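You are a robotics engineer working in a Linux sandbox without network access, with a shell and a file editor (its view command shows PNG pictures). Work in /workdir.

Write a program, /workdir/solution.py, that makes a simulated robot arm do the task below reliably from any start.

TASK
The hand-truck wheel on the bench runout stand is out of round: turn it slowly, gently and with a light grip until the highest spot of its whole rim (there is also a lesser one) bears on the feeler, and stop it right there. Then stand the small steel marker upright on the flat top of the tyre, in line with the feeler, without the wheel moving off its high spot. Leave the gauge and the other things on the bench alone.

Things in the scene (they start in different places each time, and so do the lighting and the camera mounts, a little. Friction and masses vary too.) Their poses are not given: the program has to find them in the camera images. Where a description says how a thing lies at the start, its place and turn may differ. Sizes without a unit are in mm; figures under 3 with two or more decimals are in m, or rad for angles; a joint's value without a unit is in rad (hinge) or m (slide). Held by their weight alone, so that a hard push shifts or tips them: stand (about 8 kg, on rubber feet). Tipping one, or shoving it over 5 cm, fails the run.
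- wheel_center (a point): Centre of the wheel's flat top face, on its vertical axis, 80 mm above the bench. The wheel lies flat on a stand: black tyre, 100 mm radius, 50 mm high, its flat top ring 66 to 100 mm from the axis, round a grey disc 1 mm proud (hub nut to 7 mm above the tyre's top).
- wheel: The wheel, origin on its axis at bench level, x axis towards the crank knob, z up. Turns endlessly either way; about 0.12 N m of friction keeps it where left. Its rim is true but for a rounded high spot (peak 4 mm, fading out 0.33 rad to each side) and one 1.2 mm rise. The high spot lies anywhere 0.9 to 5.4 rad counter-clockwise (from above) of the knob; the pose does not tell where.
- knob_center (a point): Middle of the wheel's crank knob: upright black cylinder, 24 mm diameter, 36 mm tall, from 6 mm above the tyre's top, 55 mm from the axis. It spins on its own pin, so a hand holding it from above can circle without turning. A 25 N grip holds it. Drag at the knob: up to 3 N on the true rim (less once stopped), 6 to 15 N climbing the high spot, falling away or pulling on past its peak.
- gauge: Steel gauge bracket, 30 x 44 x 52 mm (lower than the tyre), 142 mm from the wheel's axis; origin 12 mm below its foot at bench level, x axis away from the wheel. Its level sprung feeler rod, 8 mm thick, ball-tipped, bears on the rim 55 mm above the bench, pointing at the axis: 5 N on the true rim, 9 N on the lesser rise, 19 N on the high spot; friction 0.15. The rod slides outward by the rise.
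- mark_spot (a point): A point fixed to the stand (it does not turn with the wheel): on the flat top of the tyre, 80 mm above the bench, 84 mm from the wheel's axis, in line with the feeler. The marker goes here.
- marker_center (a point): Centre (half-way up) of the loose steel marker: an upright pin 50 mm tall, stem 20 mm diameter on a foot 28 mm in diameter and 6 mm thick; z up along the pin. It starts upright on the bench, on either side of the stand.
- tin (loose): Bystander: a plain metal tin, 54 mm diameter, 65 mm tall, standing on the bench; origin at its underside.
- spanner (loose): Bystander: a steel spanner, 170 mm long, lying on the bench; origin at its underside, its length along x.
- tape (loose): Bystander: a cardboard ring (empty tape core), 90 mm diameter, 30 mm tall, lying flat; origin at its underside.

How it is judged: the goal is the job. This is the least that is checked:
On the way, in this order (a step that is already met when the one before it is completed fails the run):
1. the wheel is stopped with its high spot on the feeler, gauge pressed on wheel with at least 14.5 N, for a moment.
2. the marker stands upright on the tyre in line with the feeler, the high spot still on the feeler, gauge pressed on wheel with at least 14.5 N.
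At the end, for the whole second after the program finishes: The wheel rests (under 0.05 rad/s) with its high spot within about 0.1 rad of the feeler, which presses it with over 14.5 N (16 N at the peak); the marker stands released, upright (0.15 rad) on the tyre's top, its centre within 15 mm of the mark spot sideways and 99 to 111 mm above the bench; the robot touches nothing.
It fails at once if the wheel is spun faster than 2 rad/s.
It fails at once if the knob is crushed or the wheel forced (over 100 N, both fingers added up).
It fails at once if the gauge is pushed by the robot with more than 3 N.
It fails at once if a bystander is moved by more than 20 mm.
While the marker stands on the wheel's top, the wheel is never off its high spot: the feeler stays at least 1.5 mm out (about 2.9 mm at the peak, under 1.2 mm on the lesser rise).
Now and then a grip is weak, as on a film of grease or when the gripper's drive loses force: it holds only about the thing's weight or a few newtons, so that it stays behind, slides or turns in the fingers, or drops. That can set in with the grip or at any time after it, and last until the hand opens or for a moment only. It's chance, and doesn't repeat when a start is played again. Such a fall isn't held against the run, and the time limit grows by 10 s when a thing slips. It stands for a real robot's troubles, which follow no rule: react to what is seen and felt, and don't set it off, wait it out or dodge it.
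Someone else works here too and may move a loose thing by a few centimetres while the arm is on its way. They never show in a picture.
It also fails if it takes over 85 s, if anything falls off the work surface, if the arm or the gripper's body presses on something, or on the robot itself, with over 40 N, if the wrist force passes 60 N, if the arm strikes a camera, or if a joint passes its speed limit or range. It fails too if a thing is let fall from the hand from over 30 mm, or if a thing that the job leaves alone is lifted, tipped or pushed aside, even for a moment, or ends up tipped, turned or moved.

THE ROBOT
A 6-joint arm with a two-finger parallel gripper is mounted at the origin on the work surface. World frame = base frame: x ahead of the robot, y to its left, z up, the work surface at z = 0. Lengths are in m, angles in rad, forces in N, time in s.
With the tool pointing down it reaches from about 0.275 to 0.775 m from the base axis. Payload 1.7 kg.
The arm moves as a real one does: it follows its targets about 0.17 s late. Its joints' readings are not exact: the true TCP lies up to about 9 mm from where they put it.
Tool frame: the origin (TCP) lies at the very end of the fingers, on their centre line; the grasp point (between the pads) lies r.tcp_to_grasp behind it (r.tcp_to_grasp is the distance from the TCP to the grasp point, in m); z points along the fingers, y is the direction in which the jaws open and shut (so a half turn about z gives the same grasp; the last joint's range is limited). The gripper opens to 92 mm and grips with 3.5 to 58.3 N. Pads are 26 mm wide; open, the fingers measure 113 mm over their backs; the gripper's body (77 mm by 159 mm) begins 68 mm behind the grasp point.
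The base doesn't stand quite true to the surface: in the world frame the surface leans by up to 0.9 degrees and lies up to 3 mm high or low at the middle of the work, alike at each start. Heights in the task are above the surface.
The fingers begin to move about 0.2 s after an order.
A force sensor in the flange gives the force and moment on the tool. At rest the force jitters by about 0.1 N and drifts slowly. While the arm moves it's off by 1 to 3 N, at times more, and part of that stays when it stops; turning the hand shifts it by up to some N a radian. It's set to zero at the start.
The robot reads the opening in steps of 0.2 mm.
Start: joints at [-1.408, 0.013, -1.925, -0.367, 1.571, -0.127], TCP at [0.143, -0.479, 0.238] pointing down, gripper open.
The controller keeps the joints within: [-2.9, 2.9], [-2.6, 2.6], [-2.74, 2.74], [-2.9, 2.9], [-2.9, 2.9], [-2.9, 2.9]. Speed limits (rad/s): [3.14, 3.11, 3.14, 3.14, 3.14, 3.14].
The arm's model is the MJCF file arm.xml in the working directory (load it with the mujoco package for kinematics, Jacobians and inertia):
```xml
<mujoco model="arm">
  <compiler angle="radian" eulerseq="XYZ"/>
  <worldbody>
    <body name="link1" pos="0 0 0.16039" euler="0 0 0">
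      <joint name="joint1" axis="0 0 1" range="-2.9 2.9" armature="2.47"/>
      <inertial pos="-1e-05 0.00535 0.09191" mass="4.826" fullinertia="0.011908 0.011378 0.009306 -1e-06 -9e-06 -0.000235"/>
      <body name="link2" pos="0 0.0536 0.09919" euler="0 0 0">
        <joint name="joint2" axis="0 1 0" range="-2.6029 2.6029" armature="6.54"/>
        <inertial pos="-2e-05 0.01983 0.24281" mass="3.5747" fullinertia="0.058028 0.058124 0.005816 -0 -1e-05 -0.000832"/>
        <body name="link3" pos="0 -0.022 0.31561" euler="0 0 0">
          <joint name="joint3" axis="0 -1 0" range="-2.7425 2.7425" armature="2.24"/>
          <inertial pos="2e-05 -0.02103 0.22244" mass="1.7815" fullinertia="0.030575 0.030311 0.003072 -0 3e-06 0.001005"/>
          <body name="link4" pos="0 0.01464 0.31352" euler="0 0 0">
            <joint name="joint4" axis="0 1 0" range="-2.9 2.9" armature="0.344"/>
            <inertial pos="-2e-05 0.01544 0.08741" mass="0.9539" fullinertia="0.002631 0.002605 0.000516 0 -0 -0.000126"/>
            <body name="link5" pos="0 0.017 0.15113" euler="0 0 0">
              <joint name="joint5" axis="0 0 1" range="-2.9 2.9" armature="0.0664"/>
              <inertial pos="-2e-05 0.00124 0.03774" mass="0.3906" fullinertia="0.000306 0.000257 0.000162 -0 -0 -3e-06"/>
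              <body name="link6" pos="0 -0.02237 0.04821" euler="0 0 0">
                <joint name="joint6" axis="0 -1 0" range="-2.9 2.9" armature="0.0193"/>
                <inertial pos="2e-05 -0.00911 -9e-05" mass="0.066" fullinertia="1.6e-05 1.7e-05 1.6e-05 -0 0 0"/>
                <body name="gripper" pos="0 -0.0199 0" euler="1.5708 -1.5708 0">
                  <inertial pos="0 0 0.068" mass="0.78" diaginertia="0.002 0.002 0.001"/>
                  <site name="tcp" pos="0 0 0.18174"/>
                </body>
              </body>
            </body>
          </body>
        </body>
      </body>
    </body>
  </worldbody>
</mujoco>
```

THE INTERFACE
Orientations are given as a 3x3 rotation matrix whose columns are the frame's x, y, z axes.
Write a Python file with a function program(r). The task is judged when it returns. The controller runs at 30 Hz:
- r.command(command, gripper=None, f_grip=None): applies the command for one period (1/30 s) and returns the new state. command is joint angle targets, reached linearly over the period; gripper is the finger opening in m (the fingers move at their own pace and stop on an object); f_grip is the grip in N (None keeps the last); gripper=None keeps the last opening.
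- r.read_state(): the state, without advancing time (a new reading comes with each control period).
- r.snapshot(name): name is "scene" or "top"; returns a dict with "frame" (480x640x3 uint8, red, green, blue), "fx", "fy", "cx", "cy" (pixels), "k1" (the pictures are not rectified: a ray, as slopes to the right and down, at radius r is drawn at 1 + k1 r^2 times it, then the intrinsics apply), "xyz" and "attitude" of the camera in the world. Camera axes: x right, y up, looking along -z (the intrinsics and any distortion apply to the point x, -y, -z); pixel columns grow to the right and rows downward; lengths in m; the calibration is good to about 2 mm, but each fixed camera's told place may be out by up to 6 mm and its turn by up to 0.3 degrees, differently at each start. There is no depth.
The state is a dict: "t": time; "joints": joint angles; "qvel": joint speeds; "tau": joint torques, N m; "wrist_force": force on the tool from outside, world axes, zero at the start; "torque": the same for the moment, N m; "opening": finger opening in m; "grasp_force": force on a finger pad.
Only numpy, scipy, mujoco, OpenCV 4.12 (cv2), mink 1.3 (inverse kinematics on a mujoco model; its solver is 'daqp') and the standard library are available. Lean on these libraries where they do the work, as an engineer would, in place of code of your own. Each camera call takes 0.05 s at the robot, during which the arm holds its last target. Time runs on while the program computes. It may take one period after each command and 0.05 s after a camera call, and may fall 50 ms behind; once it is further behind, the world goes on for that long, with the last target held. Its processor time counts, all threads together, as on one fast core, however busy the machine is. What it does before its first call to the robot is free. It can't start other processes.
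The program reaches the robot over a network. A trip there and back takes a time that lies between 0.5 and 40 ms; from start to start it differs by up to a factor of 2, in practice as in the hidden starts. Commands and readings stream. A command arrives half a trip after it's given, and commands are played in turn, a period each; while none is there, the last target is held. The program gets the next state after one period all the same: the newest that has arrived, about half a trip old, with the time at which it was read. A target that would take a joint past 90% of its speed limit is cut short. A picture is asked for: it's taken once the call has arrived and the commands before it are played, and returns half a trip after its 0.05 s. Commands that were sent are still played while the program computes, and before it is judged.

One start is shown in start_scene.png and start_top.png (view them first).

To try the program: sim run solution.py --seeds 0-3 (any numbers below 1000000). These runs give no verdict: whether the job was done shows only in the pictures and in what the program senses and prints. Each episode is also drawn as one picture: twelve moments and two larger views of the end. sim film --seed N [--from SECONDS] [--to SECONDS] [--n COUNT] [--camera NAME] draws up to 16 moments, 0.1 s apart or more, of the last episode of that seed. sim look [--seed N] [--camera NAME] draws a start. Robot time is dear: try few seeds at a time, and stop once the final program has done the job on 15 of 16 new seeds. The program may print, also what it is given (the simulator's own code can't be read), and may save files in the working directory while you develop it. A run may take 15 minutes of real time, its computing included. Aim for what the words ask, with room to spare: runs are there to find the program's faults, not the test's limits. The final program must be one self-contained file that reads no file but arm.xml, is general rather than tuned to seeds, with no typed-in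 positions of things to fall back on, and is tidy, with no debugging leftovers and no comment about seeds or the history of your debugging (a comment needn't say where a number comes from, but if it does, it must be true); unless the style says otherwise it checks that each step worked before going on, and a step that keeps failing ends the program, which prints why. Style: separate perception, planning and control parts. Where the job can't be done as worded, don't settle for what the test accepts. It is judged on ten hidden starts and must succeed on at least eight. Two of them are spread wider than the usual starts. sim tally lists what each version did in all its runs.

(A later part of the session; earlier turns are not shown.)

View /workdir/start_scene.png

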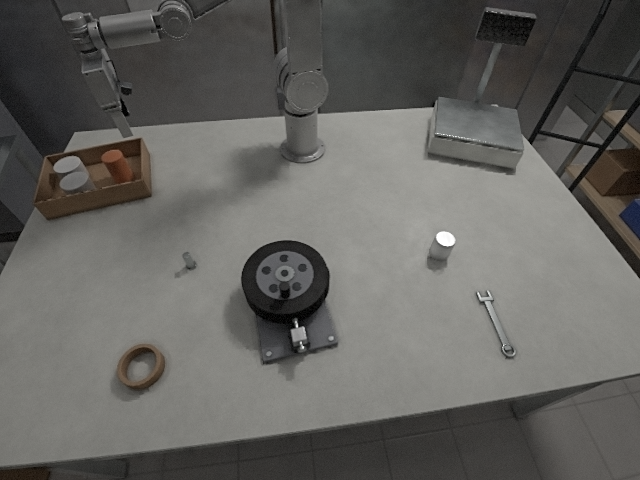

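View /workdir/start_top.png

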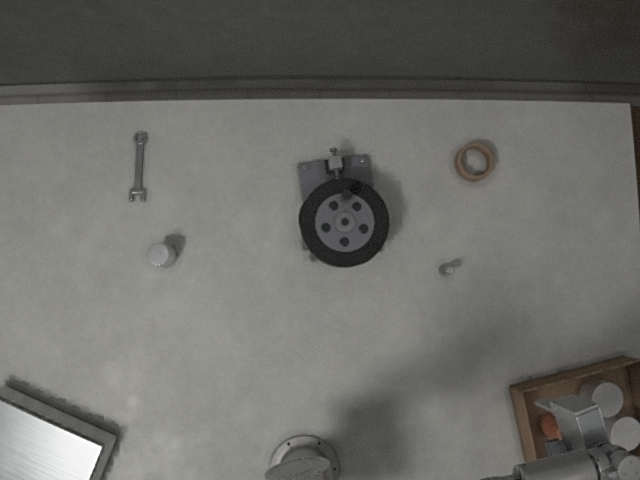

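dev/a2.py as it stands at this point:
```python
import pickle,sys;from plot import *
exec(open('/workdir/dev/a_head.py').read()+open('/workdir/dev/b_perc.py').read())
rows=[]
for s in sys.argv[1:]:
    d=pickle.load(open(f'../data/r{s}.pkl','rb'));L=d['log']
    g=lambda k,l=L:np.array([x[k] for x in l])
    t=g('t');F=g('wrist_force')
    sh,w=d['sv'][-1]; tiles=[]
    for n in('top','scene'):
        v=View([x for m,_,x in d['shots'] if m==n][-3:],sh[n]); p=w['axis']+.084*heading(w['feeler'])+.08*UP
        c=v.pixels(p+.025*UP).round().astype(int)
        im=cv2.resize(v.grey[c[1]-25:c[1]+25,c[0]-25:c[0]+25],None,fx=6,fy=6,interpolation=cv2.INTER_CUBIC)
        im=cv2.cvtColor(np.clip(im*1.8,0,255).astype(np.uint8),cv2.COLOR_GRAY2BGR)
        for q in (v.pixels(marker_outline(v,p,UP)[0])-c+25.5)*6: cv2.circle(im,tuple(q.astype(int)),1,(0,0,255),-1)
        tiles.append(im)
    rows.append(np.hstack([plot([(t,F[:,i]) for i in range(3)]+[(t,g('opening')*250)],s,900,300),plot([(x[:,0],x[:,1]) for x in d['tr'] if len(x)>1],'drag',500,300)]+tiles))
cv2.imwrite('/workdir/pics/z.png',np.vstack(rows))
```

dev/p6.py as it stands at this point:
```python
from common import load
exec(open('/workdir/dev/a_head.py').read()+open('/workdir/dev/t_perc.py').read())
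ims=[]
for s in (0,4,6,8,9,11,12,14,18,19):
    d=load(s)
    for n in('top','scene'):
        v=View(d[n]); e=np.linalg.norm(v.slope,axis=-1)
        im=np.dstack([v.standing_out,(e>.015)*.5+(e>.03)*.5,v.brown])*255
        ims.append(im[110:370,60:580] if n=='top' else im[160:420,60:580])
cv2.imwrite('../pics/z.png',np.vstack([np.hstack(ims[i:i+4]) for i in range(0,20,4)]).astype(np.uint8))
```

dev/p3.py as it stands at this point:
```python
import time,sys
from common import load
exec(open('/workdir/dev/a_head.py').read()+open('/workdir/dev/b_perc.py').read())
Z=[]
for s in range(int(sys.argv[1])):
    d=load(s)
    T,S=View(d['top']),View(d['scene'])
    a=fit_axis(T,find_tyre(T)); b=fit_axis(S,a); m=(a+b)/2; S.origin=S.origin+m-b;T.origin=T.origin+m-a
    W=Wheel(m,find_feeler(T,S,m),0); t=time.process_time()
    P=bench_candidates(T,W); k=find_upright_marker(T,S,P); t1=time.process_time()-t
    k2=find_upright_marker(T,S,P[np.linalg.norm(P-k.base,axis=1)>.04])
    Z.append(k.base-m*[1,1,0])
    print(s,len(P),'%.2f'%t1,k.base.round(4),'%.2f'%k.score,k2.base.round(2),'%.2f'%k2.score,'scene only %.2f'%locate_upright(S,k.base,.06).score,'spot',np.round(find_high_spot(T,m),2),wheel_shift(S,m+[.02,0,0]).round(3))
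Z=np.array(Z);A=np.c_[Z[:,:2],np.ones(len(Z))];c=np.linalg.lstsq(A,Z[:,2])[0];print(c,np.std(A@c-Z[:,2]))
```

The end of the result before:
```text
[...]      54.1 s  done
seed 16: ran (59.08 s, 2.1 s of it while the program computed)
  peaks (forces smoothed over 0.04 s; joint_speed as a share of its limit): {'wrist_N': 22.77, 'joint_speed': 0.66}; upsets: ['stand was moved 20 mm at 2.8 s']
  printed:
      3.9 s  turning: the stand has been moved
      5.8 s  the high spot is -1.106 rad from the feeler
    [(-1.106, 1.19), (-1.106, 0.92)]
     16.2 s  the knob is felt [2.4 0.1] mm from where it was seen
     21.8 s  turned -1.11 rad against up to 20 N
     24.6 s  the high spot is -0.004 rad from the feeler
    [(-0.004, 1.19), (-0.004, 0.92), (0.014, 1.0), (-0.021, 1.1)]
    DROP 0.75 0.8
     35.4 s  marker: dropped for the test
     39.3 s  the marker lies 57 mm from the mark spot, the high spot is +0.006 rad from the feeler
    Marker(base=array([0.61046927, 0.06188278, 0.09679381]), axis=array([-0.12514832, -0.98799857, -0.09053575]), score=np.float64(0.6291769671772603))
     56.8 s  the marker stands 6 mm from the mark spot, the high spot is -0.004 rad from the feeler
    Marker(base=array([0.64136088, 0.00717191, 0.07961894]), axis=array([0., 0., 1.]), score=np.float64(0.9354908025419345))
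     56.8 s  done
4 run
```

```bash
cd /workdir; sim film --seed 13 --from 41 --to 63 --n 12; cd dev; python a2.py 13 14 15 16
```

View /workdir/pics/z.png

```text
picture: /workdir/pics/part_0_13.png
```

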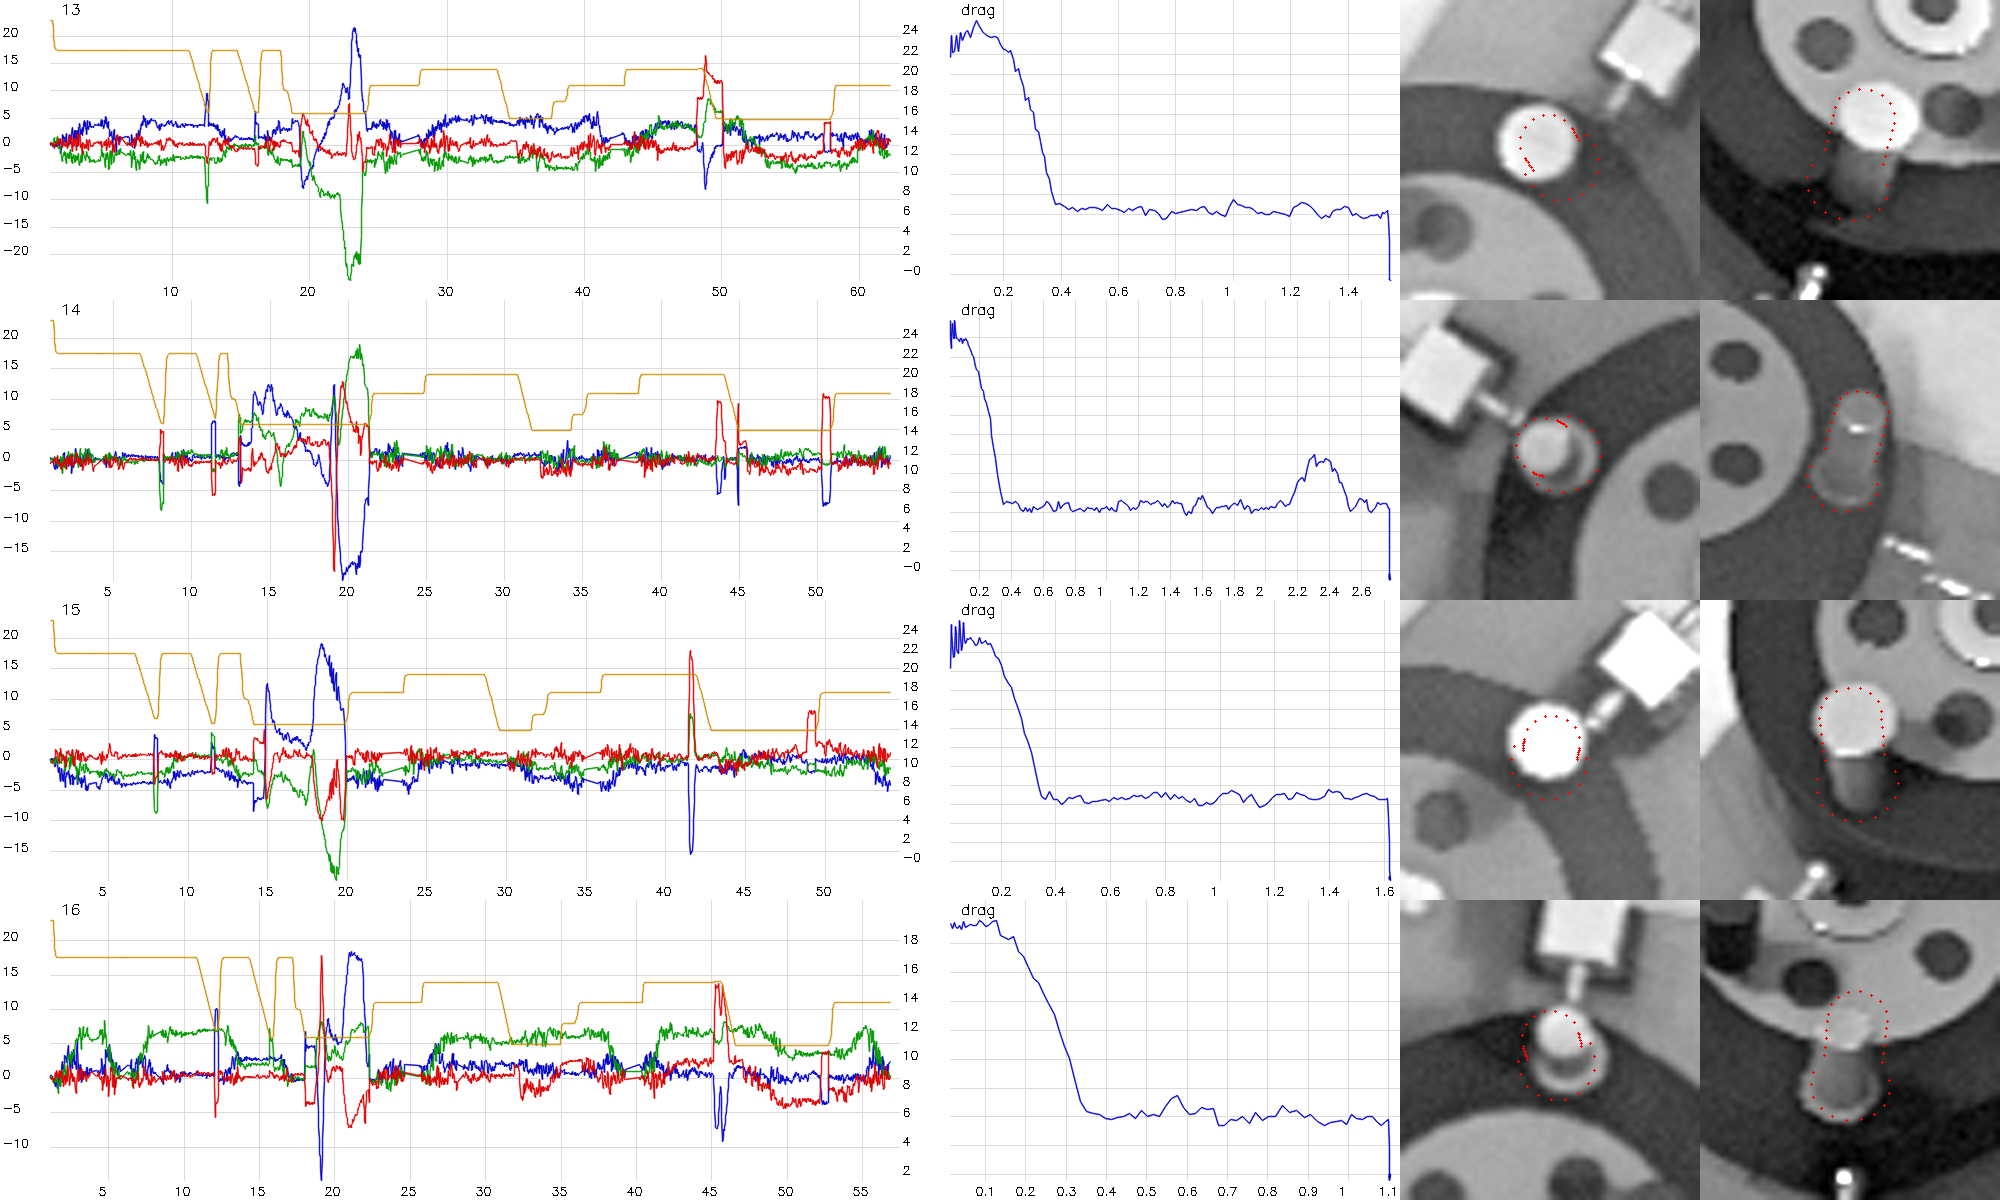

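```bash
cd /workdir/dev; cat > p8.py <<'E'
import pickle,sys,time
exec(open('/workdir/dev/a_head.py').read()+open('/workdir/dev/b_perc.py').read())
def looks(f):
    d=pickle.load(open(f,'rb')); sh=d['shots']; out=[]; i=0; j=0
    while i<len(sh):
        if sh[i][0]=='top':
            s,w=d['sv'][j]; j+=1
            out.append((View([x[2] for x in sh[i:i+3]],s['top']),View([x[2] for x in sh[i+3:i+6]],s['scene']),Wheel(**w),sh[i][1])); i+=6
        else: i+=3
    return out
def tile(v,k,z=6,h=20):
    c=v.pixels(k.middle).round().astype(int)
    im=cv2.resize(v.grey[c[1]-h:c[1]+h,c[0]-h:c[0]+h],None,fx=z,fy=z,interpolation=cv2.INTER_CUBIC)
    im=cv2.cvtColor(np.clip(im*1.6,0,255).astype(np.uint8),cv2.COLOR_GRAY2BGR)
    for q in (v.pixels(marker_outline(v,k.base,k.axis)[0])-c+h+.5)*z: cv2.circle(im,tuple(q.astype(int)),1,(0,0,255),-1)
    return im
if __name__=='__main__':
  tiles=[]
  for s in sys.argv[1:]:
    L=looks(f'../data/{s}.pkl'); i0=[i for i,l in enumerate(L) if l[3]>15][0]
    T,S,W,_=L[i0]; k=find_standing_marker(T,S,W); bg=[without_marker(v,k) for v in(T,S)]
    for T,S,W,t in L[i0+1:]:
        t0=time.process_time()
        try: k=find_handled_marker((T,S),bg,W)
        except StepFailed as e: print(s,e); continue
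        print(s,round(t),k.base.round(3),k.axis.round(2),round(k.score,2),round(time.process_time()-t0,2))
        im=np.hstack([tile(T,k),tile(S,k)]); cv2.putText(im,f'{s} {k.axis[2]:.1f}',(5,15),0,.5,(0,255,255)); tiles.append(im)
  tiles+=[tiles[0]*0]*(-len(tiles)%4)
  cv2.imwrite('../pics/z.png',np.vstack([np.hstack(tiles[i:i+4]) for i in range(0,len(tiles),4)]))
E
for s in 13 14 15 16; do cp ../data/r$s.pkl ../data/d$s.pkl; done; python p8.py d13 d14 d15 d16
```

View /workdir/pics/z.png

View /workdir/pics/part_0_13.png

```text
d13 42 [0.623 0.252 0.014] [ 0.59  0.8  -0.09] 0.75 1.05
d13 62 [0.654 0.089 0.084] [0. 0. 1.] 0.81 0.71
d14 37 [0.588 0.036 0.096] [-0.28  0.96 -0.09] 0.87 0.99
d14 55 [0.545 0.125 0.08 ] [0. 0. 1.] 1.19 0.91
d15 35 [ 0.557 -0.225  0.015] [-0.6   0.79 -0.09] 0.64 0.67
d15 54 [ 0.648 -0.084  0.084] [0. 0. 1.] 0.95 0.7
d16 39 [0.61  0.062 0.097] [-0.13 -0.99 -0.09] 0.63 0.93
d16 57 [0.641 0.007 0.08 ] [0. 0. 1.] 0.94 0.98
```

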